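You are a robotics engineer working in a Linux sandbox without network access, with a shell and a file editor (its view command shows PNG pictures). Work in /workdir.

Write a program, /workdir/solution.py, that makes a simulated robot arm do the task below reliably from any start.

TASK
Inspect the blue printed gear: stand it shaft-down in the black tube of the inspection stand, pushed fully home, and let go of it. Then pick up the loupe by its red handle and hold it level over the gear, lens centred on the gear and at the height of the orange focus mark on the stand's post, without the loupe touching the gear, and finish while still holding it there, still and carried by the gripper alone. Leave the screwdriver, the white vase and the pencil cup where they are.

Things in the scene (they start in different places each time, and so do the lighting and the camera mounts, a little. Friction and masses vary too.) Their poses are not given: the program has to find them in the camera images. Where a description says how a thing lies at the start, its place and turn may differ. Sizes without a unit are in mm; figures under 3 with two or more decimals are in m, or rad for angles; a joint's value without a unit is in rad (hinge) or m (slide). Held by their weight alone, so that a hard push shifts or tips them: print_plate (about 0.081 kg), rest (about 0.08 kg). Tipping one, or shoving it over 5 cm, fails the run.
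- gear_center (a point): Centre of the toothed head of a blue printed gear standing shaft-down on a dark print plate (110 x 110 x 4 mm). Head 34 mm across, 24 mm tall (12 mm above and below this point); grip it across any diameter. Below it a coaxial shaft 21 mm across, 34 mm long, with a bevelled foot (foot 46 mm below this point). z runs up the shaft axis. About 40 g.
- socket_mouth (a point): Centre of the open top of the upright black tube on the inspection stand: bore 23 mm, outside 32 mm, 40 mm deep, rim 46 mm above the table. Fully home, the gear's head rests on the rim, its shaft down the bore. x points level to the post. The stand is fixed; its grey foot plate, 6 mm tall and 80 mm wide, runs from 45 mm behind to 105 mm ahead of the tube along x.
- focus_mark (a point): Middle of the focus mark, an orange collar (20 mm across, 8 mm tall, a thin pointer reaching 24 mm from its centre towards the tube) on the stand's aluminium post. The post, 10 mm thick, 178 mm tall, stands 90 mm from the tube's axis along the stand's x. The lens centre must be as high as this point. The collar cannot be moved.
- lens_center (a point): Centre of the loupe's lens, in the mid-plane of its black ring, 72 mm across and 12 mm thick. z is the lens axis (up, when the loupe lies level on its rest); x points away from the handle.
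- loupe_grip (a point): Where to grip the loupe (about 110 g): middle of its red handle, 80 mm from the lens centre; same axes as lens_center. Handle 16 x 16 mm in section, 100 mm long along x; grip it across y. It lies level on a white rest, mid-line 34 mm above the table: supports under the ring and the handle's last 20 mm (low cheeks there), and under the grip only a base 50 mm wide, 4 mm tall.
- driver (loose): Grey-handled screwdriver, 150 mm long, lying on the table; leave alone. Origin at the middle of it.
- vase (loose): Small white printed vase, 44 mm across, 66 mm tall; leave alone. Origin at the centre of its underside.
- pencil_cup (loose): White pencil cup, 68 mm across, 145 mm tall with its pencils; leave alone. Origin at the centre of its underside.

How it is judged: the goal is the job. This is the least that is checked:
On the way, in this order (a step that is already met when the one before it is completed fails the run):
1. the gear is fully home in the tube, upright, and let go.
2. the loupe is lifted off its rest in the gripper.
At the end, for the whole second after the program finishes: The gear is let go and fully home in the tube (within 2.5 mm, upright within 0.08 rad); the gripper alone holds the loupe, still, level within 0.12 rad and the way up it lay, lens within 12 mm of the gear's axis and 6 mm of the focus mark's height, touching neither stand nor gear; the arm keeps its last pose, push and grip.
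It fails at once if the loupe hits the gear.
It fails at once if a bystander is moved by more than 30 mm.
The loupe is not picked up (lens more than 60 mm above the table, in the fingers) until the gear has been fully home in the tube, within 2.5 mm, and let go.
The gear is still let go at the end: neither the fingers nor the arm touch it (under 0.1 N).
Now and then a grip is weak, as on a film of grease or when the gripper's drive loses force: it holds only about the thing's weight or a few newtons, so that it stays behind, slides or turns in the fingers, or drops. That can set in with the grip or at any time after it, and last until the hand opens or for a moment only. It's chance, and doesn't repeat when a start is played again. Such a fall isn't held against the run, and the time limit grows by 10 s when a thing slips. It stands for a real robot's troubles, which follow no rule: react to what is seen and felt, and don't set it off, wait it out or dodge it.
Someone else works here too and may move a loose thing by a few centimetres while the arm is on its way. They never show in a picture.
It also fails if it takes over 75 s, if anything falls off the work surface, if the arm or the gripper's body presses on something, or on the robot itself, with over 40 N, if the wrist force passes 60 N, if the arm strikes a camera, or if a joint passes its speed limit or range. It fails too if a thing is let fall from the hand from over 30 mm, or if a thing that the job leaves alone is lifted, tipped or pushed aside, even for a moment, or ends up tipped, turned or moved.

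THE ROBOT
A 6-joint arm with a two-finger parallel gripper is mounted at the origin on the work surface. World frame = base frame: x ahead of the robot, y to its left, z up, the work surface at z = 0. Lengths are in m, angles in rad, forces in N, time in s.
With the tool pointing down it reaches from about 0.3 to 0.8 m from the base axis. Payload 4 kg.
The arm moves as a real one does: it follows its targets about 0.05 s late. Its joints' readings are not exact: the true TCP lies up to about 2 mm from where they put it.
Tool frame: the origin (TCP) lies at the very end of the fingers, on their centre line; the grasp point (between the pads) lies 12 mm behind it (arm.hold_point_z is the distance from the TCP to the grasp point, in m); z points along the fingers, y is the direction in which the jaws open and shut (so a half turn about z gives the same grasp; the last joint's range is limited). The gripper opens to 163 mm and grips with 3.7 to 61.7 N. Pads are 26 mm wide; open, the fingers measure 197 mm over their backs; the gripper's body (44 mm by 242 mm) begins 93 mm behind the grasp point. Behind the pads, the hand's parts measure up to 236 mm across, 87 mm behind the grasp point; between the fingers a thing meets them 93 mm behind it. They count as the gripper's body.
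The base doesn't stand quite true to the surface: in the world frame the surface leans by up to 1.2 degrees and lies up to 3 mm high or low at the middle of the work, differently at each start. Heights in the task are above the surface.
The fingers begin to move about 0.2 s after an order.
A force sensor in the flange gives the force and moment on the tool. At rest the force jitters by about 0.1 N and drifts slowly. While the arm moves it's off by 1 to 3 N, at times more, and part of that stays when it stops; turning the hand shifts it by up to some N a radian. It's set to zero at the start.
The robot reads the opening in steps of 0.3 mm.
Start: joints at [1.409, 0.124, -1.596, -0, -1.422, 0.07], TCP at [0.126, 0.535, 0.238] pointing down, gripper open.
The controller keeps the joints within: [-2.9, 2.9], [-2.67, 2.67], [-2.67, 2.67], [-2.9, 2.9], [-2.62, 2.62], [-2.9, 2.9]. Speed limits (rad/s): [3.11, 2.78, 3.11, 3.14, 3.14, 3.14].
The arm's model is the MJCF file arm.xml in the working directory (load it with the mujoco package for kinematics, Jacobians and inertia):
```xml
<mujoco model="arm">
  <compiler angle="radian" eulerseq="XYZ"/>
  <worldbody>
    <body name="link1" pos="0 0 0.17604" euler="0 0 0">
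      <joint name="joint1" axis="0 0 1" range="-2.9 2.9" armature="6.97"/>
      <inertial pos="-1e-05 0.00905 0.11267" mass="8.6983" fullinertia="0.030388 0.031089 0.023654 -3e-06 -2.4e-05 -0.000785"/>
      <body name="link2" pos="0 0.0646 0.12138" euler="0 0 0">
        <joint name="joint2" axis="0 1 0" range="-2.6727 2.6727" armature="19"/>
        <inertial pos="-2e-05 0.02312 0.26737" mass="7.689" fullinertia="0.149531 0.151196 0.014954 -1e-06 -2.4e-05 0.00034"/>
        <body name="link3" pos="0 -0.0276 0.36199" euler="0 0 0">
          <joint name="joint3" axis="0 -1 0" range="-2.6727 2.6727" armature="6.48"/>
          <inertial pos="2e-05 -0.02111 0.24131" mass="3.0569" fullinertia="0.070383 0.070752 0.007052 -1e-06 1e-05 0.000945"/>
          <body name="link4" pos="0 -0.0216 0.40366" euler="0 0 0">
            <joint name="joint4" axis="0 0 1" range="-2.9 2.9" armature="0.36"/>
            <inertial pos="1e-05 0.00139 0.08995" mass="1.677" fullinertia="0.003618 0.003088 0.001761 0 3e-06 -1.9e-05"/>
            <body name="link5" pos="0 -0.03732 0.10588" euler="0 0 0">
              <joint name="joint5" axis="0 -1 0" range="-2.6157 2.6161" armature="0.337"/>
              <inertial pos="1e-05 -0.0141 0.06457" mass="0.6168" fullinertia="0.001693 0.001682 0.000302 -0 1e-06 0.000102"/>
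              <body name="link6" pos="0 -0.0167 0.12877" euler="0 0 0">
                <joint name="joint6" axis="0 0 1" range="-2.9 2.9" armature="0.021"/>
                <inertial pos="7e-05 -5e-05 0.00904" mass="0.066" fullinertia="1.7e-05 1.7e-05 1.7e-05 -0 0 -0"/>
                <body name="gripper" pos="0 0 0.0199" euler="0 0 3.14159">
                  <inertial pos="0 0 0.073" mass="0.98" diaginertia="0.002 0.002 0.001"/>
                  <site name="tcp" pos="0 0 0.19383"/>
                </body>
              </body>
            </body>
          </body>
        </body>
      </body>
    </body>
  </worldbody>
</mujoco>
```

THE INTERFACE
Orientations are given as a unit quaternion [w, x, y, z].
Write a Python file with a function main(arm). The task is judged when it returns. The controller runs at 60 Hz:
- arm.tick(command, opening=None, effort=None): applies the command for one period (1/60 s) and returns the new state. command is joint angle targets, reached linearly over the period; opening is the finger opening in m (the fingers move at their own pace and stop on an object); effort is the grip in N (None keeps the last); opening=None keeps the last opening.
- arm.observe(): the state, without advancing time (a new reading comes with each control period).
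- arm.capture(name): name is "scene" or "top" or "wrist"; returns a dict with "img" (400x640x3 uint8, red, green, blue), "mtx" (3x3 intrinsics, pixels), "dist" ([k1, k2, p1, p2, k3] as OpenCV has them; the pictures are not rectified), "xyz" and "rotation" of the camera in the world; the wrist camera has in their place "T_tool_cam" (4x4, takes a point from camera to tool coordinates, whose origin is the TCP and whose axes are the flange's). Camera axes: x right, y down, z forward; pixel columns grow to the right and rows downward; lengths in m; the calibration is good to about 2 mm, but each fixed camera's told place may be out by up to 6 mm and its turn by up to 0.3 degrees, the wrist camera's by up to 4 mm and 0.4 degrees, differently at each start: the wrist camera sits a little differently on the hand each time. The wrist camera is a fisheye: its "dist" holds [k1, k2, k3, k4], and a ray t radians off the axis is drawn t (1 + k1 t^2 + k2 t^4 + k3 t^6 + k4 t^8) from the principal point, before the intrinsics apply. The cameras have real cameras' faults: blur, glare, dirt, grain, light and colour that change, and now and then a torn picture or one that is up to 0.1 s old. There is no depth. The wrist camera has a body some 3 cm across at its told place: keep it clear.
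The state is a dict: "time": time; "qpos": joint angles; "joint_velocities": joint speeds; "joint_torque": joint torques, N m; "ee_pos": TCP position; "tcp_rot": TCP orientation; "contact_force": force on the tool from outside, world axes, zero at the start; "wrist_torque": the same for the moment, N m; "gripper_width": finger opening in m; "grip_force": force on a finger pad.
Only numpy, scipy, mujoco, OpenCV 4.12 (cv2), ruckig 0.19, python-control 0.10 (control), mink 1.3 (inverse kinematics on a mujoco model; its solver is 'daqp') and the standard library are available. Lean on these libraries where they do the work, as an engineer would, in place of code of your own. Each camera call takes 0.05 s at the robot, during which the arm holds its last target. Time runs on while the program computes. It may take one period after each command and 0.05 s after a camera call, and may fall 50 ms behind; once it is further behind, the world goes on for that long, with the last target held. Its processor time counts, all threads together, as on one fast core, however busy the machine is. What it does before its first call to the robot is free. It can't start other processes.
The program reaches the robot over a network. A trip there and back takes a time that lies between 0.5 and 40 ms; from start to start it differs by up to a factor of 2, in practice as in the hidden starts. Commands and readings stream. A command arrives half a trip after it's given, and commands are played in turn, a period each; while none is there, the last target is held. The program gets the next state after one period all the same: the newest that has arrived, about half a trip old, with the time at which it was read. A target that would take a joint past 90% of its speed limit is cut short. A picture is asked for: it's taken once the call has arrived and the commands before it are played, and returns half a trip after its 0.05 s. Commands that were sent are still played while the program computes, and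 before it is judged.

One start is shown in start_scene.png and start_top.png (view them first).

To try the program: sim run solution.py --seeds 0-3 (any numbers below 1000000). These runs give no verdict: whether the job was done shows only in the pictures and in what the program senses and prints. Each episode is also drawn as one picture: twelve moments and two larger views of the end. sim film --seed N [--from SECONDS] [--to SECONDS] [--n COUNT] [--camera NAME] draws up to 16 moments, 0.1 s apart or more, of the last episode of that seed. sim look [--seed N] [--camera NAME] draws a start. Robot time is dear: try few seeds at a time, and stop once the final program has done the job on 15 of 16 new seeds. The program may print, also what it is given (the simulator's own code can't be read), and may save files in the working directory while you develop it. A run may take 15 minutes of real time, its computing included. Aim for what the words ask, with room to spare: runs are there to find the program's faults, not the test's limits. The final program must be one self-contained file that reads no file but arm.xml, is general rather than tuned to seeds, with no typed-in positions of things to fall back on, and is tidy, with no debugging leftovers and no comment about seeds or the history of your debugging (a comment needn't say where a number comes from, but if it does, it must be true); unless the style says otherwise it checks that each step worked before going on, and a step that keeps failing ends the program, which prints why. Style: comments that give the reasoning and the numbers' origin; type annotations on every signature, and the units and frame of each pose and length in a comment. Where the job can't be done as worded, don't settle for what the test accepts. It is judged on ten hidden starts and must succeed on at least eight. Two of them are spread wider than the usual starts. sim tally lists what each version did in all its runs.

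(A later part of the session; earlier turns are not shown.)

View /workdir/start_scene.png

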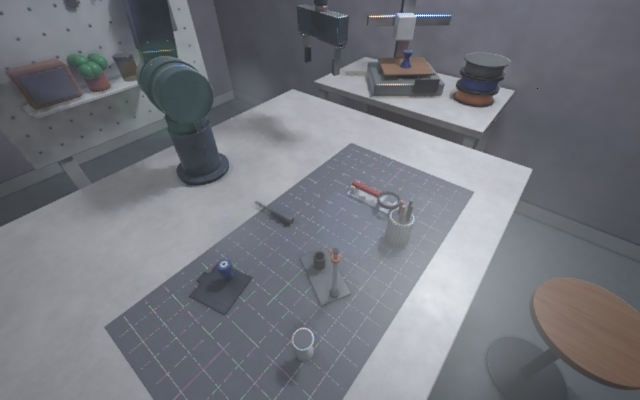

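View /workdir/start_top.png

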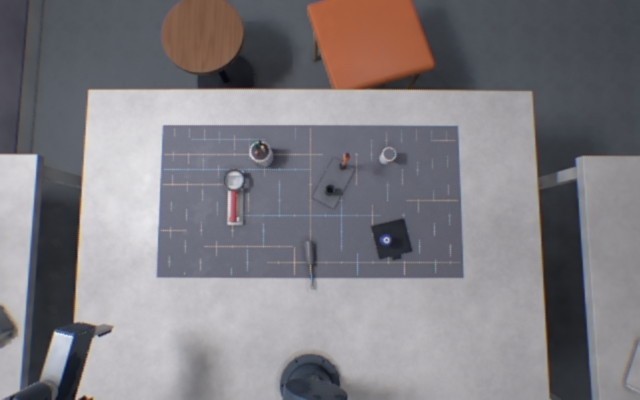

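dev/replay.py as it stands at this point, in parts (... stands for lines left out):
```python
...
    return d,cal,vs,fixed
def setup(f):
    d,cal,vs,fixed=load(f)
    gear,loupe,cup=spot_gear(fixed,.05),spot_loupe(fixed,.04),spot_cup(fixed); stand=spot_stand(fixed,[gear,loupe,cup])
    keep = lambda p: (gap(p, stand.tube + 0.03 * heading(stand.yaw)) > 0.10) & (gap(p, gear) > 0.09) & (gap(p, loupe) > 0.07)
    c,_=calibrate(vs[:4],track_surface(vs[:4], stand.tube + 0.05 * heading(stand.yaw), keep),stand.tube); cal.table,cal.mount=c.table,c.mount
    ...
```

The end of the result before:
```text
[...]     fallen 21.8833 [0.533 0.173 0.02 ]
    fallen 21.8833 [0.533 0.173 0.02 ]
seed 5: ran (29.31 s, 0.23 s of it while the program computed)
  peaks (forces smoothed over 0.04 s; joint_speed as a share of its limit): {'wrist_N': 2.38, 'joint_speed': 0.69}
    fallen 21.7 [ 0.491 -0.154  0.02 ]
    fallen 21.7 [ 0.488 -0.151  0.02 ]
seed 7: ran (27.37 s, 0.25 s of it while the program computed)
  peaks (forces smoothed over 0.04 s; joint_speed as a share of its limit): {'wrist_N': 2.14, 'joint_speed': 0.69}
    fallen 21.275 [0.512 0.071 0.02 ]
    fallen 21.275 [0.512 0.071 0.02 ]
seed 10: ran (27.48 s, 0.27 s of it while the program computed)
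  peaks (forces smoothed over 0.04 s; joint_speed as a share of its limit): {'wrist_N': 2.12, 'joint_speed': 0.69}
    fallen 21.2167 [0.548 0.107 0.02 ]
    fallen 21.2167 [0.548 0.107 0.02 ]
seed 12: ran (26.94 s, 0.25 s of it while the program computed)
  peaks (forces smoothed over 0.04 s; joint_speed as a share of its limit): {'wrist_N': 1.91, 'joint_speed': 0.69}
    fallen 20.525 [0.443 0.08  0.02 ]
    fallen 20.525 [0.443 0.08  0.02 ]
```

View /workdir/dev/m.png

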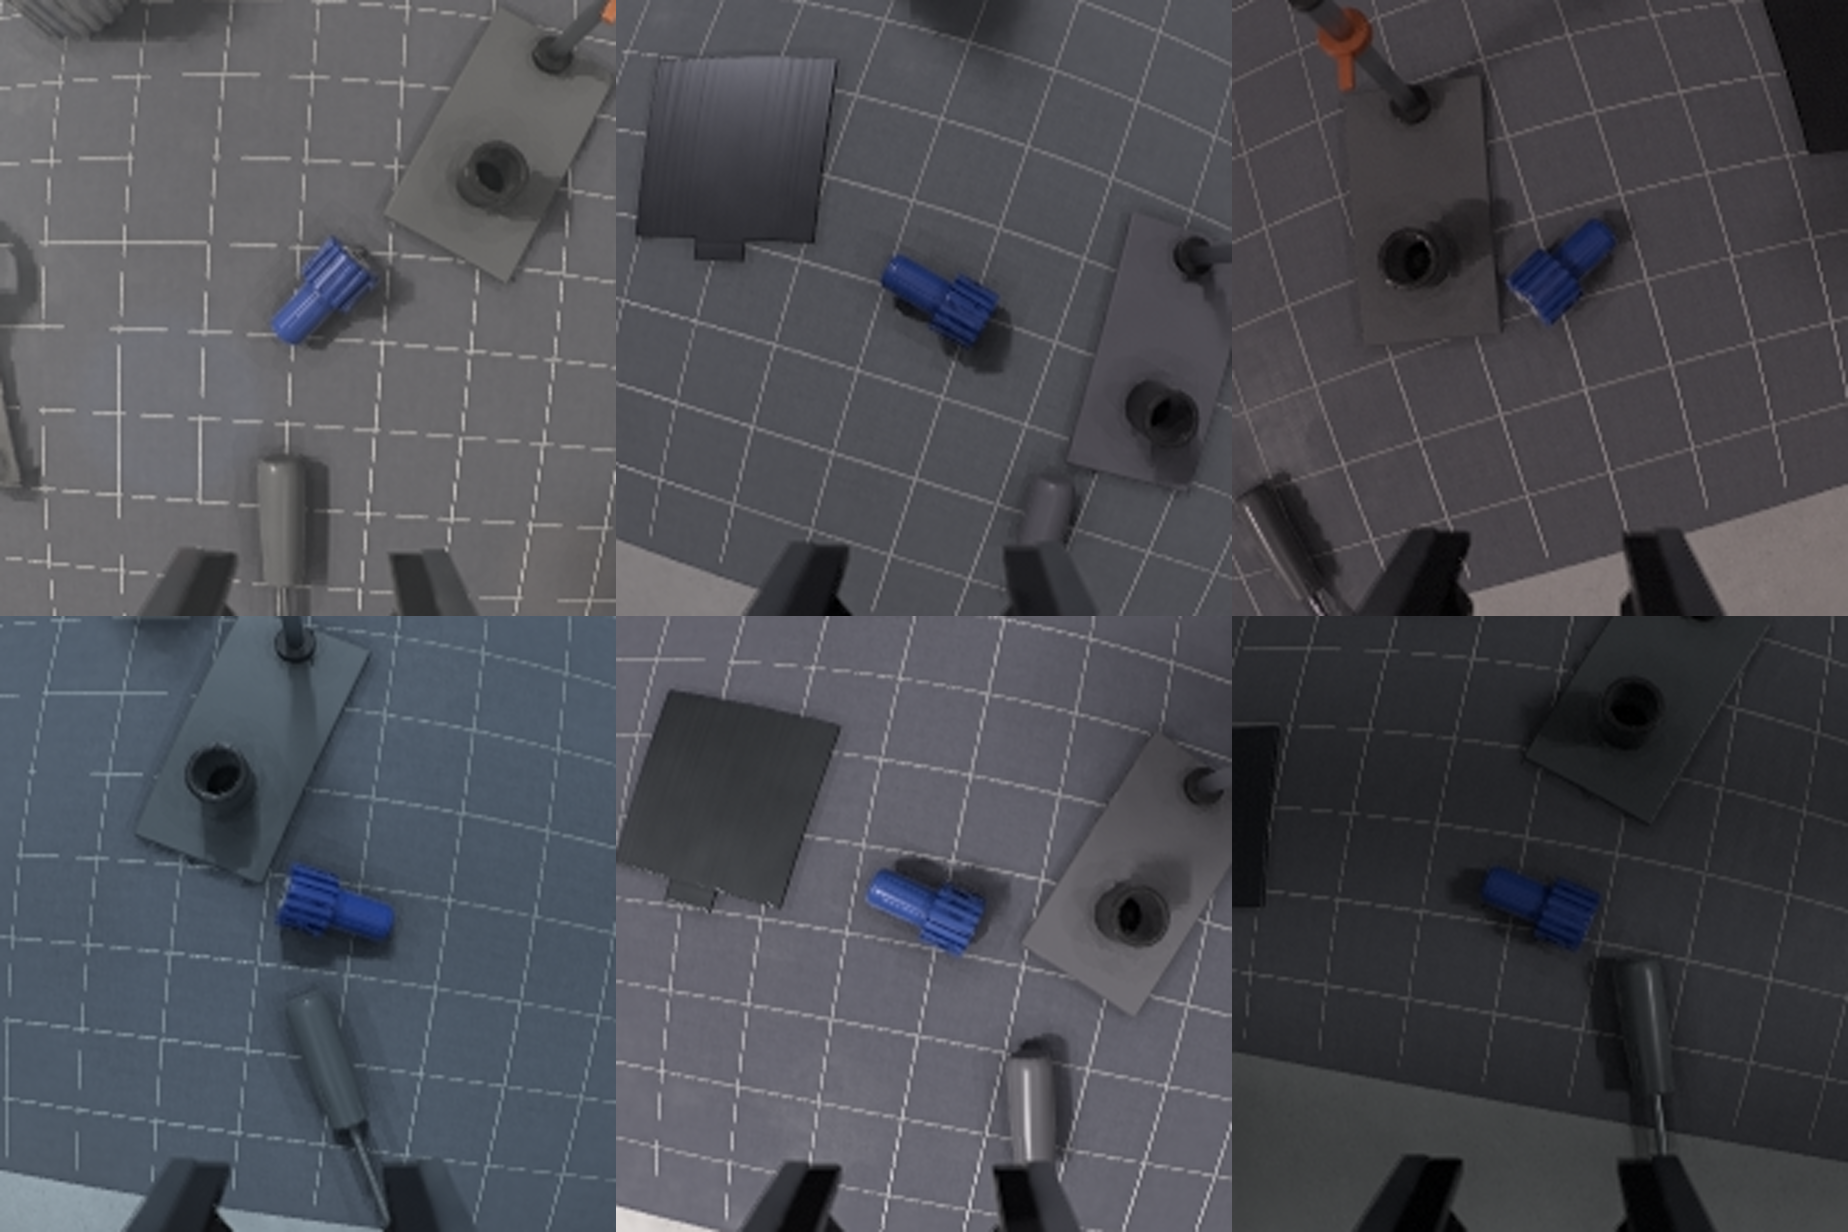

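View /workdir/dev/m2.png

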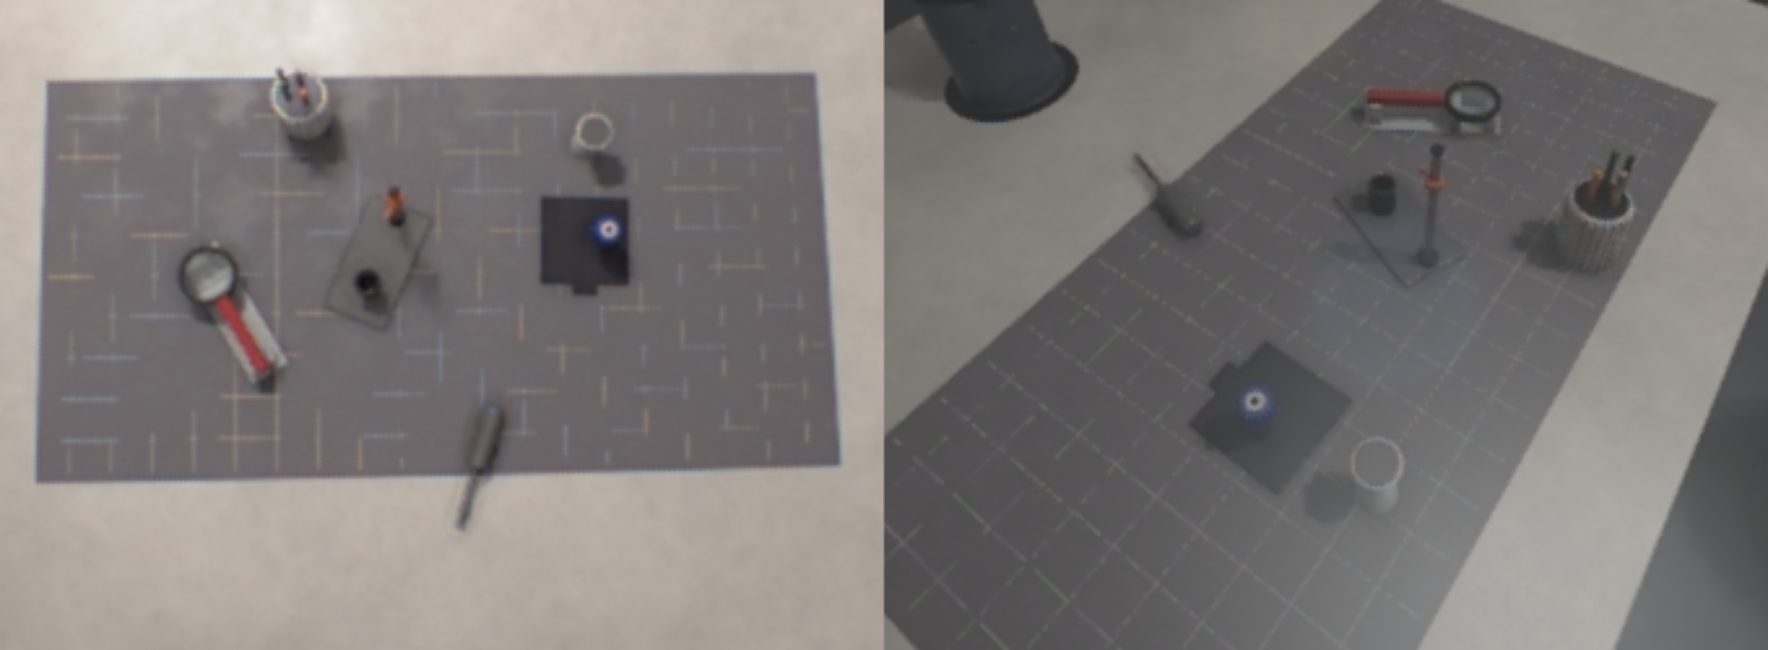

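```bash
cd /workdir; python - <<'E'
s=open('dev/part1.py').read()
head='''"""Seat a gear in an inspection tube, then hold a loupe over it at the focus mark's height.

The plan
  1. The two fixed cameras place everything to about a centimetre.
  2. Wrist pictures of the stand, with the hand turned between them, calibrate the wrist
     camera and the table's plane and give the tube and the focus mark to under a millimetre.
  3. The gear is gripped, measured in the hand, fed into the tube by feel and seen to be home.
  4. The loupe is gripped, measured in the hand and steered to its place by that measurement.
A grip that is felt to be weak or seen to slip is taken again; a dropped thing is looked for
and picked up again.

Frames (lengths in m, angles in rad, forces in N)
  world   the robot's base frame.
  table   the world frame, tilted and raised so that z = 0 is the true work surface.
  hand    origin at the TCP, x towards the wrist camera, y along the jaws' travel, z back up
          the fingers: the tool frame after a half turn about x.
  gear    origin at the centre of the head, z up the shaft.
  loupe   origin at the grip point, x towards the lens, z along the lens's axis.
A pose is [x, y, z, yaw, pitch, roll], in the table frame unless a comment says otherwise;
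a positive pitch tips x downwards. A hand pose without pitch and roll points straight down.
"""

'''
s=head+s.replace("Ruckig, Synchronization, Trajectory","Ruckig, Trajectory")
s=s.replace('''PLATE_TOP = 0.004
RIM_HEIGHT = 0.046
POST_OFFSET, POST_HEIGHT = 0.090, 0.178
COLLAR_RADIUS, COLLAR_HALF = 0.010, 0.004
RING_RADIUS, RING_HALF = 0.036, 0.006
HANDLE_HALF, GRIP_TO_LENS, REST_HEIGHT = 0.008, 0.080, 0.034
CUP_RADIUS, CUP_HEIGHT = 0.034, 0.145
''','''SHAFT_LENGTH = FOOT_DROP - HEAD_HALF
PLATE_TOP, RIM_HEIGHT = 0.004, 0.046
HOME_HEIGHT = RIM_HEIGHT + HEAD_HALF  # of the gear's centre
POST_OFFSET, POST_HEIGHT = 0.090, 0.178
COLLAR_RADIUS, COLLAR_HALF, POINTER_REACH = 0.010, 0.004, 0.024
RING_RADIUS = 0.036
HANDLE_HALF, GRIP_TO_LENS, REST_HEIGHT = 0.008, 0.080, 0.034
CUP_RADIUS, CUP_HEIGHT, VASE_HEIGHT = 0.034, 0.145, 0.066
''').replace("SHAFT_RADIUS, FOOT_DROP = 0.0105, 0.046  # FOOT_DROP: from","FOOT_DROP = 0.046  # from")
s=s.replace('''lighter than its walls
''','''lighter than its walls
RING_EDGES = ((0.0355, 1.0), (0.0293, -1.0))  # the loupe's black ring
RIM_CHAMFER = 0.0015  # m: triangulation puts the rim's visible edge this far below its top
''')
s=s.replace('''still 30 mm above the post
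''','''still 30 mm above the post
CARRY_HEIGHT = VASE_HEIGHT + 0.015  # m, a load's underside: above all but the post and the cup
OPENING = 0.060  # m: 13 mm of play round the gear, and the fingers stay short of the post's pointer
GEAR_GRIP, LOUPE_GRIP = 30.0, 60.0  # N; the loupe's weight has a long lever, so nearly all there is
LIGHT_GRIP = 5.0  # N: still carries either thing, but lets the table turn it in the fingers
TOUCH = 5.0  # N: a contact, clear of the 1 to 3 N by which the sensor is off in motion
ATTEMPTS = 5
''')
a=s.index('def triangulate'); b=s.index('@dataclass\nclass Outline')
s=s[:a]+'''def triangulate(views: Sequence[View], points: Sequence[Array]) -> Array:
    """The point nearest the sight lines through `points`, one for each view; m, table frame."""
    rays = np.array([point - view.camera[:3, 3] for view, point in zip(views, points)])
    across = np.array([np.eye(3) - np.outer(ray, ray) / (ray @ ray) for ray in rays])
    return np.linalg.solve(across.sum(axis=0), np.einsum("nij,nj->i", across, points))


'''+s[b:]
s=s.replace('''        self.kinematics = mink.Configuration(mujoco.MjModel.from_xml_path("arm.xml"))
''','''        model = mujoco.MjModel.from_xml_path("arm.xml")
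        self.kinematics = mink.Configuration(model)
        self.joint_limits = model.jnt_range[:, 1] - 0.02  # rad; the ranges are symmetric
''').replace('''        self.target = self.pose  # the hand pose last commanded
''','''        self.target = self.pose  # the hand pose last commanded (m, rad; table frame)
        self.effort = GEAR_GRIP  # N, the grip last ordered
''').replace('''        self.target = pose.copy()
''','''        if np.any(np.abs(self.kinematics.q) > self.joint_limits):
            raise TaskError("a pose that is needed lies outside the joints' range")
        self.target = pose.copy()
''').replace('''    def mean(self''','''    @property
    def weak(self) -> bool:
        """Whether the pads press less than ordered (a sound grip reads within 1 percent)."""
        return self.state["grip_force"] < 0.9 * self.effort

    def mean(self''').replace('''    def tick(self, opening: Optional[float] = None, effort: Optional[float] = None) -> None:
        """Send the joint targets for one period; opening in m, effort in N."""
        self.state = self.arm.tick(self.kinematics.q, opening, effort)''','''    def tick(self, opening: Optional[float] = None) -> None:
        """Send the joint targets, the grip and perhaps a new opening (m), for one period."""
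        self.state = self.arm.tick(self.kinematics.q, opening, self.effort)''')
s=s.replace('''        start, goal = self.target.copy(), goal.copy()
        for pose in (start, goal):  # yaw counted from the arm's bearing keeps the last joint in range
            pose[3] = bearing(pose) + wrap(pose[3] - bearing(pose))
''','''        start, goal = unwound(self.target), unwound(goal)
''').replace('''def gap(a''','''def unwound(pose: Array) -> Array:
    """The same hand pose (m, rad), its yaw within half a turn of the arm's bearing.

    Blending such poses never winds the last joint through its stop.
    """
    return np.r_[pose[:3], bearing(pose) + wrap(pose[3] - bearing(pose)), pose[4:]]


def gap(a''')
a=s.index('    def shift('); b=s.index('    def settle(')
s=s[:a]+'''    def rise(self, height: float, speed: float = 0.4) -> None:
        """Go straight up to a TCP height (m, table frame; speed in m/s), unless already above it."""
        if height > self.target[2] + 0.001:
            self.move(np.r_[self.target[:2], height, self.target[3:]], speed)

    def feel(self, goal: Array, speed: float) -> bool:
        """Move slowly (m/s) to a hand pose (table frame). True if a push from below stopped it."""
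        rest = self.mean("contact_force", 10)[2]
        if self.move(goal, speed, 0.3, lambda: self.mean("contact_force", 3)[2] - rest > TOUCH):
            return False
        self.relax()
        return True

    def relax(self) -> None:
        """Take back the depth by which the target ran ahead of a contact (about 20 N a mm)."""
        self.command(np.r_[self.target[:2], max(self.target[2], self.pose[2]), self.target[3:]])

    def lower(self, goal: Array, slow: float = 0.008) -> bool:
        """Descend to a hand pose (table frame), the last `slow` m by feel. True on contact.

        A quick descent overshoots by about 3 mm, which the slow stretch also takes care of.
        """
        if self.target[2] > goal[2] + slow:
            self.move(goal + np.r_[slow * UP, 0, 0, 0], 0.2, 0.8)
        self.wait(0.2)
        return self.feel(goal, 0.015)

'''+s[b:]
s=s.replace('''        self.tick(opening, effort)
        self.wait(0.3)''','''        self.effort = self.effort if effort is None else effort
        self.tick(opening)
        self.wait(0.3)''')
open('dev/part1.py','w').write(s)
E
cat > dev/part2.py <<'E'


# ---------------------------------------------------------------------------- fixed cameras

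MAP_STEP = 0.003  # m, about a pixel of the top camera


@dataclass
class Stand:
    """Where the inspection stand is."""

    tube: Array  # centre of the tube's mouth; m, table frame
    yaw: float  # rad, table frame, from the tube to the post
    focus: float  # m, the focus mark's height above the table

    @property
    def post(self) -> Array:
        """The focus mark's centre; m, table frame."""
        return (self.tube + POST_OFFSET * heading(self.yaw)) * [1, 1, 0] + self.focus * UP


def work_area(height: float) -> Array:
    """Grid (n, m, 3) over the table within the arm's reach, at a height; m, table frame."""
    x, y = np.meshgrid(np.arange(0.06, 0.87, MAP_STEP), np.arange(-0.57, 0.57, MAP_STEP), indexing="ij")
    return np.stack([x, y, np.full_like(x, height)], -1)


def best(score: Array, grid: Array) -> tuple[Array, float]:
    """The grid point (m) with the highest score, and that score."""
    cell = np.unravel_index(score.argmax(), score.shape)
    return grid[cell], float(score[cell])


def agreed(views: Sequence[View], channel: str, grid: Array, sigma: float) -> Array:
    """How strongly both fixed cameras see a colour on a grid (m), blurred by `sigma` cells.

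    Their sight lines cross only at the right height, which rules out glare and the background.
    """
    first, second = (blur(np.maximum(view.sample(getattr(view, channel), grid), 0), sigma)
                     for view in views)
    return np.sqrt(first * second)


def spot_gear(views: Sequence[View], height: float) -> Array:
    """Rough place of the gear (m, table frame), expected at about `height` (m)."""
    grid = work_area(height)
    off_base = gap(grid, np.zeros(3)) > 0.25  # the robot itself is bluish
    point, score = best(agreed(views, "blue", grid, 3) * off_base, grid)
    if score < 0.05:  # the gear scores over 0.12
        raise TaskError("the fixed cameras see no blue gear")
    return point


def spot_loupe(views: Sequence[View], height: float) -> Array:
    """Rough pose of the loupe (m, rad; table frame), expected level at about `height` (m)."""
    top, grid = views[0], work_area(height)
    middle, score = best(blur(agreed(views, "red", grid, 1), 7), grid)
    if score < 0.02:
        raise TaskError("the fixed cameras see no red handle")
    red = blur(top.sample(top.red, grid), 0.7) * (gap(grid, middle) < 0.075)
    points = grid[red > 0.5 * red.max()]
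    middle = points.mean(axis=0)
    axis = np.linalg.svd(points - middle, full_matrices=False)[2][0]
    # The lens is at the end where a dark ring surrounds something lighter.
    spans = np.r_[-0.11:-0.06:0.002, 0.06:0.11:0.002]
    centres = (middle + np.outer(spans, axis))[:, None]
    lens, ring = (top.sample(top.light, centres + radius * circle(40)) for radius in (0.020, 0.033))
    span = spans[(lens - ring).mean(axis=1).argmax()]
    yaw = bearing(span * axis)
    return level(middle + span * axis - GRIP_TO_LENS * heading(yaw), height, yaw)


def spot_stand_and_cup(views: Sequence[View], others: Sequence[Array]) -> tuple[Stand, Array]:
    """The rough stand, and the rough place of the cup's pencils, away from `others` (m, table frame).

    Collar and pencils are both orange, but only the collar has a black tube 90 mm from it.
    """
    grid = work_area(0.0)
    free = np.all([gap(grid, other) > 0.06 for other in others], axis=0)
    lights = [view.sample(view.light, work_area(RIM_HEIGHT - 0.008)) for view in views]
    # A tube is darker than its surroundings on every side; a shadow or an edge is not.
    offsets = np.round(0.027 * circle(8)[:, :2] / MAP_STEP).astype(int)
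    dark = np.ones_like(lights[0])
    for light in (blur(light, 2.0) for light in lights):
        around = np.sort([np.roll(light, offset, (0, 1)) for offset in offsets], axis=0)
        dark *= np.sqrt(np.maximum(around[1:4].mean(axis=0) - light, 0))
    heights = np.arange(HOME_HEIGHT + HEAD_HALF + 0.015, POST_HEIGHT, 0.007)
    volume = np.array([agreed(views, "orange", work_area(height), 1) for height in heights])
    orange = volume.max(axis=0) * free
    left, candidates = orange, []
    for _ in range(4):
        post, colour = best(left, grid)
        distance = gap(grid, post)
        tube, black = best(dark * free * (np.abs(distance - POST_OFFSET) < 0.012), grid)
        focus = heights[volume[:, distance == 0].argmax()]
        candidates.append((colour * black, Stand(tube + RIM_HEIGHT * UP, bearing(post - tube), focus)))
        left = left * (distance > 0.03)
    score, stand = max(candidates, key=lambda candidate: candidate[0])
    if score < 0.005:
        raise TaskError("the fixed cameras see no orange collar beside a black tube")
    return stand, best(blur(orange * (gap(grid, stand.post) > 0.07), 4), grid)[0]


def spot_clearing(top: View, near: Array, tall: Sequence[Array]) -> Array:
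    """An empty patch of table close to `near` and far from `tall` things; all m, table frame."""
    grid = work_area(0.0)
    light = cv2.medianBlur(top.sample(top.light, grid), 5)  # the median wipes out the mat's lines
    edges = np.hypot(*np.gradient(blur(light, 1.0))) > 0.02
    room = cv2.distanceTransform((~edges).astype(np.uint8), cv2.DIST_L2, 3) * MAP_STEP
    reach = gap(grid, np.zeros(3))
    # Where the hand can lean either way with every joint in range, and nothing tall is under it.
    usable = (reach > 0.38) & (reach < 0.50) & (grid[..., 0] > 0.15)
    usable &= np.all([gap(grid, thing) > 0.30 for thing in tall], axis=0)
    # 0.13 m of room takes the loupe; beyond that the shorter way counts.
    return best(np.where(usable, np.minimum(room, 0.13) - 0.02 * gap(grid, near), -1.0), grid)[0]


# ---------------------------------------------------------------------------- wrist camera models

def ring_outline(centre: Array, radius: float, half: float, channel: str, sign: float,
                 front: float = -1.0) -> Outline:
    """A circular outline (m, the object's frame), where its normal's x is at least `front`."""
    around = circle(48)
    around = around[around[:, 0] >= front]
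    return Outline(centre + radius * around, around, half, channel, sign)


def handle_outline() -> Outline:
    """The handle's sides and rear end (m, loupe frame), as its rounded red edges appear."""
    along, across = np.arange(-0.044, 0.040, 0.004), np.linspace(-0.004, 0.004, 7)
    points = [(x, side * 0.0076, 0) for side in (1, -1) for x in along] + [(-0.051, y, 0) for y in across]
    normals = [(0, side, 0) for side in (1, -1) for _ in along] + [(-1, 0, 0)] * len(across)
    return Outline(np.array(points), np.array(normals, float), HANDLE_HALF, "red", -1.0)


LENS = np.array([GRIP_TO_LENS, 0.0, 0.0])  # m, loupe frame
# The ring's edges are rounded; these radii and heights match pictures from two distances.
LOUPE_OUTLINES = (ring_outline(LENS, 0.0354, 0.005, "light", 1.0, front=-0.9),
                  ring_outline(LENS + 0.003 * UP, 0.0290, 0.0, "light", -1.0),
                  handle_outline())
# The hub, and the side of the bevelled foot that shows beyond the head (m, gear frame).
GEAR_OUTLINES = (ring_outline(HEAD_HALF * UP, HUB_EDGES[0][0], 0.0, "light", -1.0),
                 ring_outline((0.003 - FOOT_DROP) * UP, 0.0105, 0.0, "blue", -1.0, front=0.6))
COLLAR_OUTLINE = ring_outline(np.zeros(3), COLLAR_RADIUS, COLLAR_HALF, "orange", -1.0, front=-0.9)


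def fit_collar(views: Sequence[View], stand: Stand) -> tuple[Stand, float]:
    """The stand's yaw and focus height, from side views; also the share of the outline found."""
    yaws, heights = stand.yaw + np.arange(-0.3, 0.3, 0.01), np.arange(HOME_HEIGHT, POST_HEIGHT, 0.001)
    grid = np.array([Stand(stand.tube, yaw, 0.0).post for yaw in yaws])[:, None] + np.outer(heights, UP)
    orange = [view.sample(blur(np.maximum(view.orange, 0), 6), grid) + 0.02 for view in views]
    post = best(np.prod(orange, axis=0), grid)[0]
    values, share = fit_outlines(
        views, [COLLAR_OUTLINE],
        lambda trial: frame_of(level(Stand(stand.tube, *trial).post, trial[1], trial[0])),
        np.array([bearing(post - stand.tube), post[2]]), np.array([0.1, 0.01]), (6, 3, 2))
    return Stand(stand.tube, *values), float(share[0])


def find_hub(view: View, guess: Array, reach: float) -> Optional[Array]:
    """The gear's hub, within `reach` of `guess` and at its height (m, table frame), or None."""
    hub, score = find_circles([view], guess, reach, HUB_EDGES)
    return hub if score > 0.45 else None  # a hub scores 0.6 to 0.8


def fit_lying_gear(view: View, guess: Array) -> Array:
    """Centre of a fallen gear's head and the yaw of its shaft, as a pose (m, rad; table frame)."""
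    grid = patch(np.r_[guess[:2], HEAD_RADIUS], 0.07, 0.001)
    blue = blur(view.sample(view.blue, grid), 1.0)
    points = grid[blue > 0.4 * blue.max()]
    middle = points.mean(axis=0)
    spread, axes = np.linalg.svd(points - middle, full_matrices=False)[1:]
    if blue.max() < 0.1 or spread[0] < 1.4 * spread[1]:
        raise TaskError("the gear is neither upright nor on its side")
    along = (points - middle) @ axes[0]
    axis = axes[0] * np.sign(np.mean(along ** 3))  # the thin shaft is the long tail
    # The outline's centroid (34 x 24 mm head, 21 x 34 mm shaft) is 13.5 mm from the head's centre.
    return level(middle - 0.0135 * axis, HEAD_RADIUS, bearing(axis))


def fit_lying_loupe(view: View, guess: Array, reach: float) -> Optional[Array]:
    """Pose of the loupe, its lens within `reach` (m) of where `guess` has it; table frame."""
    lens = apply(frame_of(guess), LENS)
    lens = find_circles([view], lens + 0.005 * UP, reach, RING_EDGES)[0] - 0.005 * UP
    # The handle is in whichever direction from the lens is reddest.
    spokes = circle(180)[:, None] * np.arange(0.045, 0.125, 0.004)[:, None]
    red = view.sample(blur(view.red, 3), lens + HANDLE_HALF * UP + spokes).mean(axis=1)
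    yaw = bearing(-spokes[red.argmax(), 0])
    start = level(lens - GRIP_TO_LENS * heading(yaw), lens[2], yaw)
    pose, share = fit_outlines([view], LOUPE_OUTLINES, frame_of, start,
                               np.array([0.005, 0.005, 0.004, 0.1, 0.02, 0.01]), (6, 3, 2))
    return pose if share[:2].mean() > 0.5 and share[2] > 0.3 else None


def fit_held_gear(view: View, before: Array) -> Optional[Array]:
    """The gear's pose in the hand frame (m, rad), given what it was `before`; None if unseen.

    In the fingers it can slide down and swing about the jaws' axis, but hardly move along x.
    """
    top = apply(frame_of(before), HEAD_HALF * UP)
    hub = find_hub(view, apply(view.hand, top), 0.015)
    if hub is None:
        return None
    eye, hub = apply(np.linalg.inv(view.hand), np.array([view.camera[:3, 3], hub]))
    hub = eye + (hub - eye) * (top[0] - eye[0]) / (hub[0] - eye[0])  # same sight line, same x
    start = before + np.r_[hub - top, 0, 0, 0]
    sigma = np.array([0.0003, 0.001, 0.003, 1e-6, 0.1, 1e-6])
    return fit_outlines([view], GEAR_OUTLINES, lambda trial: view.hand @ frame_of(trial),
                        start, sigma, (6, 2))[0]


def fit_held_loupe(view: View) -> Optional[Array]:
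    """The loupe's pose in the hand frame (m, rad); None if it hangs too steeply to be fitted."""

    def evidence(pose: Array) -> float:
        """Mean strength of the ring's edges near where a pose (hand frame) puts them."""
        frame = view.hand @ frame_of(pose)
        return np.mean([np.clip(part.edges(frame, view, 3)[2], 0, 0.15).mean()
                        for part in LOUPE_OUTLINES[:2]])

    starts = [np.array([x, 0, PAD_OFFSET, 0, pitch, 0])
              for pitch in np.arange(0.0, 0.7, 0.08) for x in (-0.004, 0.0, 0.004)]
    sigma = np.array([0.005, 0.002, 0.005, 0.01, 0.2, 1e-6])
    pose, share = fit_outlines([view], LOUPE_OUTLINES, lambda trial: view.hand @ frame_of(trial),
                               max(starts, key=evidence), sigma, (6, 3, 2))
    return pose if share[:2].mean() > 0.5 and share[2] > 0.3 else None


# ---------------------------------------------------------------------------- the job

def hand_for(thing: Array, held: Array) -> Array:
    """Hand pose that puts a thing at a pose (both table frame), held at `held` (hand frame)."""
    return pose_of(frame_of(thing) @ np.linalg.inv(frame_of(held)))


def leaning(grasp: Array, yaw: float, pitch: float) -> Array:
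    """Hand pose (m, rad; table frame) with its grasp point at `grasp`."""
    return hand_for(np.r_[grasp[:3], yaw, pitch, 0], np.r_[PAD_OFFSET * UP, 0, 0, 0])


# Points on the outside of the fingers, the body, the camera and the wrist (m, hand frame).
HAND_POINTS = np.array(
    [(x, y, z) for x in (-0.013, 0.013) for y in (-0.047, 0, 0.047) for z in (0, 0.03, 0.06)]
    + [(x, y, z) for x in (-0.022, 0.022) for y in np.linspace(-0.121, 0.121, 13) for z in (0.098, 0.14)]
    + [(0.095, 0, 0.159)] + [(x, y, z) for x, y, _ in 0.05 * circle(8) for z in (0.20, 0.26)])


class Job:
    """The steps of the task, each with its check and its way of trying again."""

    def __init__(self, robot: Robot) -> None:
        self.robot = robot
        self.parking = robot.target.copy()  # the start pose, out of the fixed cameras' way
        robot.tick(OPENING)
        self.first_views = robot.survey()
        # Best guesses in the table frame: the gear's hub (m), the loupe's pose, the pencils (m).
        self.hub = spot_gear(self.first_views, PLATE_TOP + FOOT_DROP) + HEAD_HALF * UP
        self.loupe = spot_loupe(self.first_views, REST_HEIGHT + HANDLE_HALF) - np.r_[HANDLE_HALF * UP, 0, 0, 0]
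        self.stand, self.cup = spot_stand_and_cup(self.first_views, [self.hub, self.loupe])

    def note(self, message: str) -> None:
        """Report progress."""
        print(f"{self.robot.state['time']:5.1f} s  {message}")

    # ---- getting about

    def clearance(self, pose: Array, load: Array = np.zeros((0, 3))) -> float:
        """Gap (m) to the post and the cup at a hand pose (table frame); load: m, hand frame."""
        points = apply(frame_of(pose), np.r_[HAND_POINTS, load])
        # The pencils that mark the cup may stand 20 mm off its axis.
        things = ((self.stand.post, POINTER_REACH, POST_HEIGHT), (self.cup, CUP_RADIUS + 0.02, CUP_HEIGHT))
        return min(np.maximum(gap(points, centre) - radius, points[:, 2] - height).min()
                   for centre, radius, height in things)

    def travel(self, goal: Array, load: Optional[Array] = None) -> None:
        """Go up, across and down to a hand pose (table frame); load: its points, m, hand frame.

        A load is carried gently, and low if that way is clear, so that it hasn't far to fall.
        """
        robot, goal = self.robot, unwound(goal)
        start, legs = unwound(robot.target), [goal]
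        if gap((start + goal) / 2, np.zeros(3)) < 0.28 and gap(start, goal) > 0.3:  # round the base
            middle = (bearing(start) + bearing(goal)) / 2
            legs.insert(0, level(0.4 * heading(middle), 0.0, middle))
        height, speed, accel = max(TRAVEL_HEIGHT, goal[2]), 0.45, 1.3
        if load is not None:
            hang = max(-load[:, 2].min(), 0.0)
            height, speed, accel = max(CARRY_HEIGHT + hang, goal[2]), 0.3, 0.8
            stops = [np.r_[pose[:2], height, pose[3:]] for pose in (start, *legs)]
            path = np.concatenate([np.linspace(a, b, 20) for a, b in zip(stops, stops[1:])])
            if min(self.clearance(pose, load) for pose in path) < 0.025:
                height = TRAVEL_HEIGHT + hang
        robot.rise(height, speed)
        for leg in legs:
            robot.move(np.r_[leg[:2], height, leg[3:]], speed, accel)
        if goal[2] < height - 0.001:
            robot.move(goal, speed, accel)

    def search(self) -> tuple[View, View]:
        """Open the hand, take the arm out of the way and look with the fixed cameras."""
        self.robot.tick(OPENING)
        self.travel(self.parking)
        return self.robot.survey()

    def clearing(self) -> Array:
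        """An empty patch of table (m, table frame) near the hand."""
        return spot_clearing(self.first_views[0], self.robot.target, [self.stand.post, self.cup])

    def grip(self, width: float, effort: float) -> bool:
        """Close on something `width` (m) across with `effort` (N). False if that isn't felt."""
        self.robot.fingers(0.0, effort)
        return abs(self.robot.width - width) < 0.003 and not self.robot.weak

    def set_down(self, goal: Array, slow: float) -> None:
        """Lower a load to a hand pose (table frame), the last `slow` m by feel, and let go.

        The grip is eased first, so that the load turns to suit what it is put on.
        """
        self.robot.effort = LIGHT_GRIP
        self.robot.lower(goal, slow)
        self.robot.fingers(OPENING, GEAR_GRIP)

    # ---- the stand

    def measure_stand(self) -> None:
        """Calibrate over the stand, and measure its tube and focus mark."""
        robot, stand = self.robot, self.stand

        def on_table(points: Array) -> Array:
            """Whether points (m, table frame) are clear of things that would spoil the plane."""
            return ((gap(points, stand.tube + 0.03 * heading(stand.yaw)) > 0.10)
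                    & (gap(points, self.hub) > 0.09) & (gap(points, self.loupe) > 0.07))

        # Turning about a point behind the tube shows it in a new part of each picture, so one
        # speck of dirt can't hide it in all. A second try moves it further, and asks for less.
        for behind, wanted in ((0.020, 0.18), (0.045, 0.12)):
            station = stand.tube - behind * heading(stand.yaw)
            self.travel(level(station, TRAVEL_HEIGHT + 0.02, stand.yaw))
            views = [robot.look()]
            for turn in (1.4, 0.0, -1.4):
                robot.move(level(station, LOOK_HEIGHT, stand.yaw + turn))
                views.append(robot.look())
            tracks = track_surface(views, stand.tube + 0.05 * heading(stand.yaw), on_table)
            if len(tracks) < 12:
                continue
            calibration, misfit = calibrate(views, tracks, stand.tube)
            robot.adopt(calibration)
            tube, rim = find_circles(views[1:], stand.tube - RIM_CHAMFER * UP, 0.025, RIM_EDGES)
            found, collar = fit_collar(views[1::2], Stand(tube + RIM_CHAMFER * UP, stand.yaw, stand.focus))
            if misfit < 0.0006 and rim > wanted and collar > 2 * wanted:
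                self.stand = found
                self.note(f"stand measured, focus mark at {found.focus * 1000:.1f} mm")
                return
        raise TaskError("the tube and the focus mark could not be measured")

    # ---- the gear

    def seat_gear(self) -> None:
        """Work on the gear until it is seen to be home and let go."""
        pushed_home = False
        for _ in range(ATTEMPTS + 1):
            if not self.locate_gear():
                self.recover_gear()
            elif gap(self.hub, self.stand.tube) > 0.004:
                self.pick_and_insert()
            elif abs(self.hub[2] - HOME_HEIGHT - HEAD_HALF) < (0.0025 if pushed_home else 0.0015):
                self.note(f"gear home, its top at {self.hub[2] * 1000:.1f} mm")
                return
            else:
                self.press_gear()
                pushed_home = True
        raise TaskError("the gear could not be seated")

    def locate_gear(self) -> bool:
        """Measure the upright gear's hub, ending above it, turned to grip. False if not seen."""
        robot = self.robot
        if gap(robot.target, self.hub) > 0.03:  # from afar, and widely: it may have been moved
            self.travel(level(self.hub, TRAVEL_HEIGHT, self.gear_yaws()[0]))
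            hub = find_hub(robot.look(0.3), self.hub, 0.07)
            self.hub = self.hub if hub is None else hub
        robot.rise(LOOK_HEIGHT, 0.2)
        views, hubs = [], []
        for yaw in self.gear_yaws():  # turning the hand gives the camera a baseline of 100 mm
            robot.move(level(self.hub, LOOK_HEIGHT, yaw))
            views.append(robot.look(0.6))
            hubs.append(find_hub(views[-1], self.hub, 0.04))
            if hubs[-1] is None:
                return False
        hub = triangulate(views, hubs)
        # Sight lines that miss each other, or meet at no height the gear can have, mean that it
        # was moved between the pictures; then only the later one counts.
        apart = np.linalg.norm(views[1].project(hub) - views[1].project(hubs[1])) > 2.0
        lowest, highest = FOOT_DROP + HEAD_HALF, RIM_HEIGHT + FOOT_DROP + HEAD_HALF
        self.hub = hubs[1] if apart or not lowest - 0.004 < hub[2] < highest + 0.004 else hub
        return True

    def gear_yaws(self) -> tuple[float, float]:
        """Hand yaws (rad, table frame) for a side view of the gear and for gripping it."""
        if gap(self.hub, self.stand.tube) < 0.004:
            yaw = self.stand.yaw
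            return yaw, yaw - np.copysign(1.4, wrap(yaw - bearing(self.hub)))
        height = self.hub[2] - HEAD_HALF - PAD_OFFSET
        # The wide body should pass the post and the cup by 60 mm; beyond that, turn least.
        turn = max(np.linspace(-1.5, 1.5, 21), key=lambda turn: min(
            self.clearance(level(self.hub, height, bearing(self.hub) + turn)), 0.06) - 0.005 * abs(turn))
        return bearing(self.hub) + turn - np.copysign(1.4, turn), bearing(self.hub) + turn

    def pick_and_insert(self) -> None:
        """One try at taking the gear to the tube; `self.hub` ends as where to look for it."""
        robot, stand = self.robot, self.stand
        held = self.pick_gear()
        if held is None:
            return
        load = apply(frame_of(held), np.array([-FOOT_DROP * UP]))
        self.travel(hand_for(level(stand.tube, CARRY_HEIGHT + FOOT_DROP, stand.yaw), held), load)
        self.hub = stand.tube + 2 * HEAD_HALF * UP
        # The foot's bevel takes up about 2 mm; the offsets are for when it lands on the rim anyway.
        for offset in (np.zeros(3), *(0.003 * circle(4))):
            held = fit_held_gear(robot.look(0.4), held) if robot.width > 0.03 else None
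            if held is None:
                self.note("the gear has left the fingers")
                break
            if self.insert(held, stand.tube + offset):
                break
            self.note("the gear missed the bore")
            robot.rise(robot.target[2] + 0.020, 0.05)
        else:
            raise TaskError("the gear does not go into the tube")
        robot.fingers(OPENING)

    def pick_gear(self) -> Optional[Array]:
        """Grip and lift the gear; its pose in the hand frame (m, rad), or None if let go again."""
        robot = self.robot
        # Gripping 2 mm high keeps the fingertips off the tube's rim later on.
        grasp = level(self.hub, self.hub[2] - HEAD_HALF - PAD_OFFSET + 0.002, robot.target[3])
        if robot.lower(grasp):
            self.note("the fingers met something on the way down")
            return None
        for _ in range(3):
            hub = find_hub(robot.look(0.3), self.hub, 0.03)
            if hub is None or gap(hub, self.hub) > 0.003:
                self.note("the gear is not between the fingers")
                return None
            if self.grip(2 * HEAD_RADIUS, GEAR_GRIP):
                view = robot.look(0.3)
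                centre = apply(np.linalg.inv(view.hand), hub - HEAD_HALF * UP)
                held = fit_held_gear(view, np.r_[centre, 0, 0, 0])
                if held is not None and not robot.weak:
                    robot.rise(grasp[2] + 0.010, 0.1)
                    lifted = fit_held_gear(robot.look(0.3), held)
                    if lifted is not None and abs(lifted[2] - held[2]) < 0.0015 and not robot.weak:
                        return lifted
            self.note("weak grip on the gear, taking it again")
            self.set_down(grasp, 0.012)
            if abs(robot.target[2] - grasp[2]) > 0.001:  # it had slid, and touched down early
                robot.feel(grasp, 0.03)
        return None

    def insert(self, held: Array, mouth: Array) -> bool:
        """Feed the gear (`held`: hand frame) in at `mouth` (m, table frame). False if it stays out."""
        robot = self.robot
        above = hand_for(level(mouth, RIM_HEIGHT + FOOT_DROP + 0.005, self.stand.yaw), held)
        home = above[2] - 0.005 - SHAFT_LENGTH  # m, the TCP's height with the head on the rim
        robot.move(above, 0.15, 0.5)
        robot.settle()
        rest = robot.mean("contact_force", 10)[2], robot.mean("wrist_torque", 10)
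        # A greasy grip yields before the sensor notices the rim, so look once the foot should be in.
        self.feed(above[2] - 0.015, 0.012, rest)
        if robot.width > 0.03:
            view = robot.look(0.2)
            now = fit_held_gear(view, held)
            if now is None or apply(view.hand, now[:3])[2] - FOOT_DROP > RIM_HEIGHT - 0.005:
                return False
            home += held[2] - now[2]
            self.feed(home + 0.003, 0.018, rest)
            self.feed(home - 0.003, 0.005, rest)  # slowly, for the arm is stiff
        return True

    def feed(self, height: float, speed: float, rest: tuple[float, Array]) -> None:
        """Descend (m/s) to a TCP height (m) or a contact, giving way to side forces.

        `rest` is the upward force (N) and the moment (N m, world axes) read without contact.
        """
        robot = self.robot
        lever, give = 0.22, 0.0006  # m from the sensor to the shaft; m/s of giving way per N
        while robot.target[2] > height and robot.width > 0.03:
            if robot.mean("contact_force", 3)[2] - rest[0] > TOUCH:
                robot.relax()
                return
            # The moment is far less noisy than the force, so the side force is taken from it.
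            side = np.cross(UP, robot.mean("wrist_torque", 3) - rest[1]) / lever
            side *= np.clip(1 - 0.3 / (np.linalg.norm(side) + 1e-9), 0, 1)  # 0.3 N of dead band
            robot.command(robot.target + np.r_[(give * np.clip(side, -5, 5) - speed * UP) * DT, 0, 0, 0])

    def press_gear(self) -> None:
        """Push a gear that sits high in the tube home with the closed fingertips."""
        robot = self.robot
        self.note(f"the gear's top is at {self.hub[2] * 1000:.1f} mm, pressing it home")
        robot.move(level(self.stand.tube, max(LOOK_HEIGHT, self.hub[2] + 0.015), self.stand.yaw))
        robot.fingers(0.0)
        robot.lower(level(self.stand.tube, HOME_HEIGHT + HEAD_HALF - 0.003, self.stand.yaw),
                    self.hub[2] - HOME_HEIGHT - HEAD_HALF + 0.010)
        robot.rise(LOOK_HEIGHT, 0.2)
        robot.fingers(OPENING)

    def recover_gear(self) -> None:
        """Find a gear that is not where it should be and, if it has fallen over, stand it up."""
        robot = self.robot
        self.note("looking for the gear")
        place = spot_gear(self.search(), 0.025)
        self.travel(level(place - 0.08 * heading(bearing(place)), TRAVEL_HEIGHT, bearing(place)))
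        view = robot.look(0.4)  # the camera, 80 mm ahead of the TCP, is straight above it
        hub = find_hub(view, np.r_[place[:2], FOOT_DROP + HEAD_HALF], 0.04)
        if hub is not None:
            self.hub = hub
            return
        gear = fit_lying_gear(view, place)
        # The hand must lean by 45 degrees both ways to turn it upright. There is seldom room for
        # that where it fell, so it is first moved, and laid across the arm, on an empty patch.
        centre = gear[:3] + 0.003 * UP  # gripping high keeps the fingertips above any plate
        grasps = [leaning(centre, gear[3] + flip, pitch) for flip in (0, np.pi) for pitch in (0, -0.4, 0.4)]
        grasp = max((pose for pose in grasps if abs(wrap(pose[3] - bearing(pose))) < 2.3),
                    key=lambda pose: min(self.clearance(pose), 0.015) - 0.001 * abs(pose[4]))
        if self.clearance(grasp) < -0.005:
            raise TaskError("the gear has fallen where the hand can't reach it")
        robot.tick(2 * HEAD_RADIUS + 0.012)
        self.travel(np.r_[grasp[:2], 0.06, grasp[3:]])
        if robot.lower(grasp, 0.020):
            raise TaskError("something is in the way of gripping the fallen gear")
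        if not self.grip_firmly(2 * HEAD_RADIUS):
            return
        held = pose_of(np.linalg.inv(frame_of(grasp)) @ frame_of(gear))
        spot = self.clearing()
        yaw = bearing(spot) + np.pi / 2
        goal = hand_for(level(spot, HEAD_RADIUS, yaw), held)
        self.travel(goal + np.r_[0.02 * UP, 0, 0, 0], np.array([-0.01 * UP]))
        self.set_down(goal, 0.010)
        self.stand_gear_up(spot, yaw)

    def grip_firmly(self, width: float) -> bool:
        """Grip the fallen gear (`width` in m), opening again if the grip is weak."""
        for _ in range(3):
            if self.grip(width, GEAR_GRIP):
                return True
            self.robot.fingers(width + 0.012)
        return False

    def stand_gear_up(self, spot: Array, yaw: float) -> None:
        """Turn upright a gear lying with its head at `spot` (m), its shaft at `yaw` (rad); table frame."""
        robot = self.robot
        robot.rise(0.06, 0.2)
        # A leaning pad's corner is 17 mm below the grasp point, hence the 4 mm.
        grasp = leaning(spot + (HEAD_RADIUS + 0.004) * UP, yaw, -np.pi / 4)
        robot.move(grasp + np.r_[0.04 * UP, 0, 0, 0])
        robot.lower(grasp)
        if self.grip_firmly(2 * HEAD_RADIUS):
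            held = pose_of(np.linalg.inv(frame_of(grasp)) @ frame_of(level(spot, HEAD_RADIUS, yaw)))
            upright = hand_for(np.r_[spot[:2], FOOT_DROP, yaw, np.pi / 2 - LYING_TILT, 0], held)
            robot.rise(grasp[2] + 0.05, 0.2)
            robot.move(upright + np.r_[0.02 * UP, 0, 0, 0], 0.3, 0.8)
            self.set_down(upright - np.r_[0.004 * UP, 0, 0, 0], 0.012)
        robot.rise(LOOK_HEIGHT, 0.2)
        self.hub = spot + (FOOT_DROP + HEAD_HALF) * UP

    # ---- the loupe

    def present_loupe(self) -> None:
        """Work on the loupe until it is held steadily over the gear."""
        for _ in range(ATTEMPTS):
            if not self.locate_loupe():
                self.note("looking for the loupe")
                self.loupe = spot_loupe(self.search(), 0.02)
                continue
            held = self.pick_loupe()
            if held is not None and self.hold_over_gear(held):
                return
        raise TaskError("the loupe could not be held over the gear")

    def locate_loupe(self) -> bool:
        """Measure the lying loupe's pose, ending above its grip point. False if not seen."""
        robot = self.robot
        # First from afar, and widely, for it may have been moved; then from close by.
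        for height, reach, patience in ((TRAVEL_HEIGHT, 0.07, 0.3), (self.loupe[2] + 0.055, 0.04, 0.6)):
            above = level(self.loupe, height, self.loupe[3])
            if height < TRAVEL_HEIGHT:
                robot.move(above)
            else:
                self.travel(above)
            pose = fit_lying_loupe(robot.look(patience), self.loupe, reach)
            if pose is None:
                return False
            self.loupe = pose
        return True

    def pick_loupe(self) -> Optional[Array]:
        """Grip and lift the loupe; its pose in the hand frame (m, rad), or None if let go again."""
        robot, loupe = self.robot, self.loupe
        # On the bare table the fingertips must stay 3 mm above it.
        grasp = level(loupe, max(loupe[2] - PAD_OFFSET, 0.003), loupe[3])
        if robot.lower(grasp) and robot.pose[2] > grasp[2] + 0.003:
            self.note("the fingers met something on the way down")
            return None
        for _ in range(3):
            seen = fit_lying_loupe(robot.look(0.3), loupe, 0.03)
            if seen is None or gap(seen, loupe) > 0.004:
                self.note("the loupe is not between the fingers")
                return None
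            if self.grip(2 * HANDLE_HALF, LOUPE_GRIP):
                held = fit_held_loupe(robot.look(0.3))
                if held is not None and not robot.weak:
                    robot.rise(grasp[2] + 0.012, 0.1)
                    lifted = fit_held_loupe(robot.look(0.3))
                    if self.steady(held, lifted):
                        return lifted
            self.note("weak grip on the loupe, taking it again")
            self.set_down(grasp, 0.014)
        return None

    def steady(self, before: Array, now: Optional[Array]) -> bool:
        """Whether the grip is firm and the loupe has stayed put (poses: m, rad; hand frame)."""
        if now is None or self.robot.weak:
            return False
        # The lens's measured height changes by up to 1.5 mm with what is behind the ring.
        return np.linalg.norm(apply(frame_of(now), LENS) - apply(frame_of(before), LENS)) < 0.003

    def hold_over_gear(self, held: Array) -> bool:
        """Carry the loupe (`held`: hand frame) to the focus. False if it had to be let go."""
        robot, stand = self.robot, self.stand
        waiting = RING_RADIUS + HEAD_RADIUS + 0.012  # m from the focus: the ring is clear of the gear

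        def loupe_pose(yaw: float, short: float) -> Array:
            """Pose of the loupe (m, rad; table frame) with its lens `short` m before the focus."""
            return level(stand.tube - (GRIP_TO_LENS + short) * heading(yaw), stand.focus, yaw)

        # The handle points away from the post, swung aside if that is too close to the base.
        yaw = stand.yaw + max(np.linspace(-0.8, 0.8, 9), key=lambda turn: min(
            gap(loupe_pose(stand.yaw + turn, waiting), np.zeros(3)), 0.32) - 0.01 * abs(turn))
        ring = LENS + RING_RADIUS * circle(12)
        self.travel(hand_for(loupe_pose(yaw, waiting), held), apply(frame_of(held), ring))
        aim, over_gear = np.zeros(6), False  # aim: what the arm's standing error is offset by
        for _ in range(8):
            view = robot.look()
            now = fit_held_loupe(view)
            steady, held = self.steady(held, now), now
            # A grip that slipped and is firm again will do, as long as the hand can make up for it.
            if held is None or robot.weak or abs(held[4]) > 0.35:
                break
            if not steady:
                self.note(f"the loupe has turned by {held[4]:.2f} rad in the fingers")
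                if over_gear:
                    robot.move(hand_for(loupe_pose(yaw, 0.0), held), 0.1, 0.5)
                continue
            actual = view.hand @ frame_of(held)
            error = np.r_[stand.tube[:2], stand.focus] - apply(actual, LENS)
            tilt = np.arccos(actual[2, 2])
            if over_gear and np.linalg.norm(error) < 0.0015 and tilt < 0.04:
                self.note(f"loupe in place, {np.linalg.norm(error) * 1000:.1f} mm and {tilt:.3f} rad off")
                return True
            aim[:3] = np.clip(error, -0.002, 0.002) / 2 if over_gear else 0.0
            robot.move(hand_for(loupe_pose(yaw, 0.0), held) + aim, 0.15, 0.5)
            over_gear = True
        self.give_up_loupe(held, over_gear * waiting)
        return False

    def give_up_loupe(self, held: Optional[Array], back: float) -> None:
        """Put a badly held loupe (`held`: hand frame, None if unknown) down to grip it afresh.

        `back` (m) is how far the hand must first draw back to be clear of the gear.
        """
        robot = self.robot
        if robot.width < HANDLE_HALF:
            self.note("the loupe has left the fingers")
            self.loupe = spot_loupe(self.search(), 0.02)
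            return
        self.note("weak grip on the loupe, putting it down")
        length = GRIP_TO_LENS + RING_RADIUS  # m: how far it can hang below the grasp point
        hanging = np.array([[0, 0, PAD_OFFSET - length], [length, 0, 0]])
        robot.rise(CARRY_HEIGHT + length, 0.2)
        if back:
            robot.move(robot.target - np.r_[back * heading(robot.target[3]), 0, 0, 0], 0.3, 0.8)
        # However far it has turned, it swings back level as the hand comes down and draws back
        # while the ring's tip drags on the table.
        spot = self.clearing()
        yaw = bearing(spot) + np.pi / 2
        end = level(spot - 0.04 * heading(yaw), 0.004, yaw)
        drop = length if held is None else np.clip(length * np.sin(held[4]) + 0.02, 0.03, length)
        self.travel(end + np.r_[drop * (0.7 * heading(yaw) + UP), 0, 0, 0], hanging)
        robot.effort = LIGHT_GRIP
        robot.wait(0.25)
        robot.feel(end + np.r_[0.012 * UP, 0, 0, 0], 0.07)
        self.set_down(end, 0.012)
        self.loupe = level(end, HANDLE_HALF, yaw)


LYING_TILT = 0.1


def main(arm: Any) -> None:
    """Do the job, or stop and say why not."""
    try:
        job = Job(Robot(arm))
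        job.measure_stand()
        job.seat_gear()
        job.present_loupe()
    except TaskError as error:
        print(f"Stopped: {error}.")
E
cat > dev/mk.sh <<'E'
cd /workdir; cat dev/part1.py dev/part2.py > solution.py; cp solution.py dev/sol.py; cat dev/sol.py dev/rec.py > dev/p2.py
E
sh dev/mk.sh; cd dev; cat > tc.py <<'E'
import sol,pickle,time,glob,inspect
from sol import *
src=inspect.getsource(spot_stand_and_cup).replace("    score, stand = max","    print(np.sort([c[0] for c in candidates])[::-1],end=' ')\n    score, stand = max"); exec(src)
np.set_printoptions(precision=3,suppress=True)
for fn in sorted(glob.glob('fix/*.pkl')):
    d=pickle.load(open(fn,'rb')); t=time.time(); c=Calibration()
    f=[View(d[n],c) for n in('top','scene')]
    g,l=spot_gear(f,.05),spot_loupe(f,.04); st,cup=spot_stand_and_cup(f,[g,l])
    print(fn[-7:-4],round(time.time()-t,2),g[:2],l[[0,1,3]],cup[:2],st.tube[:2],round(st.yaw,2),spot_clearing(f[0],g,[cup,st.post])[:2])
E
python tc.py
```

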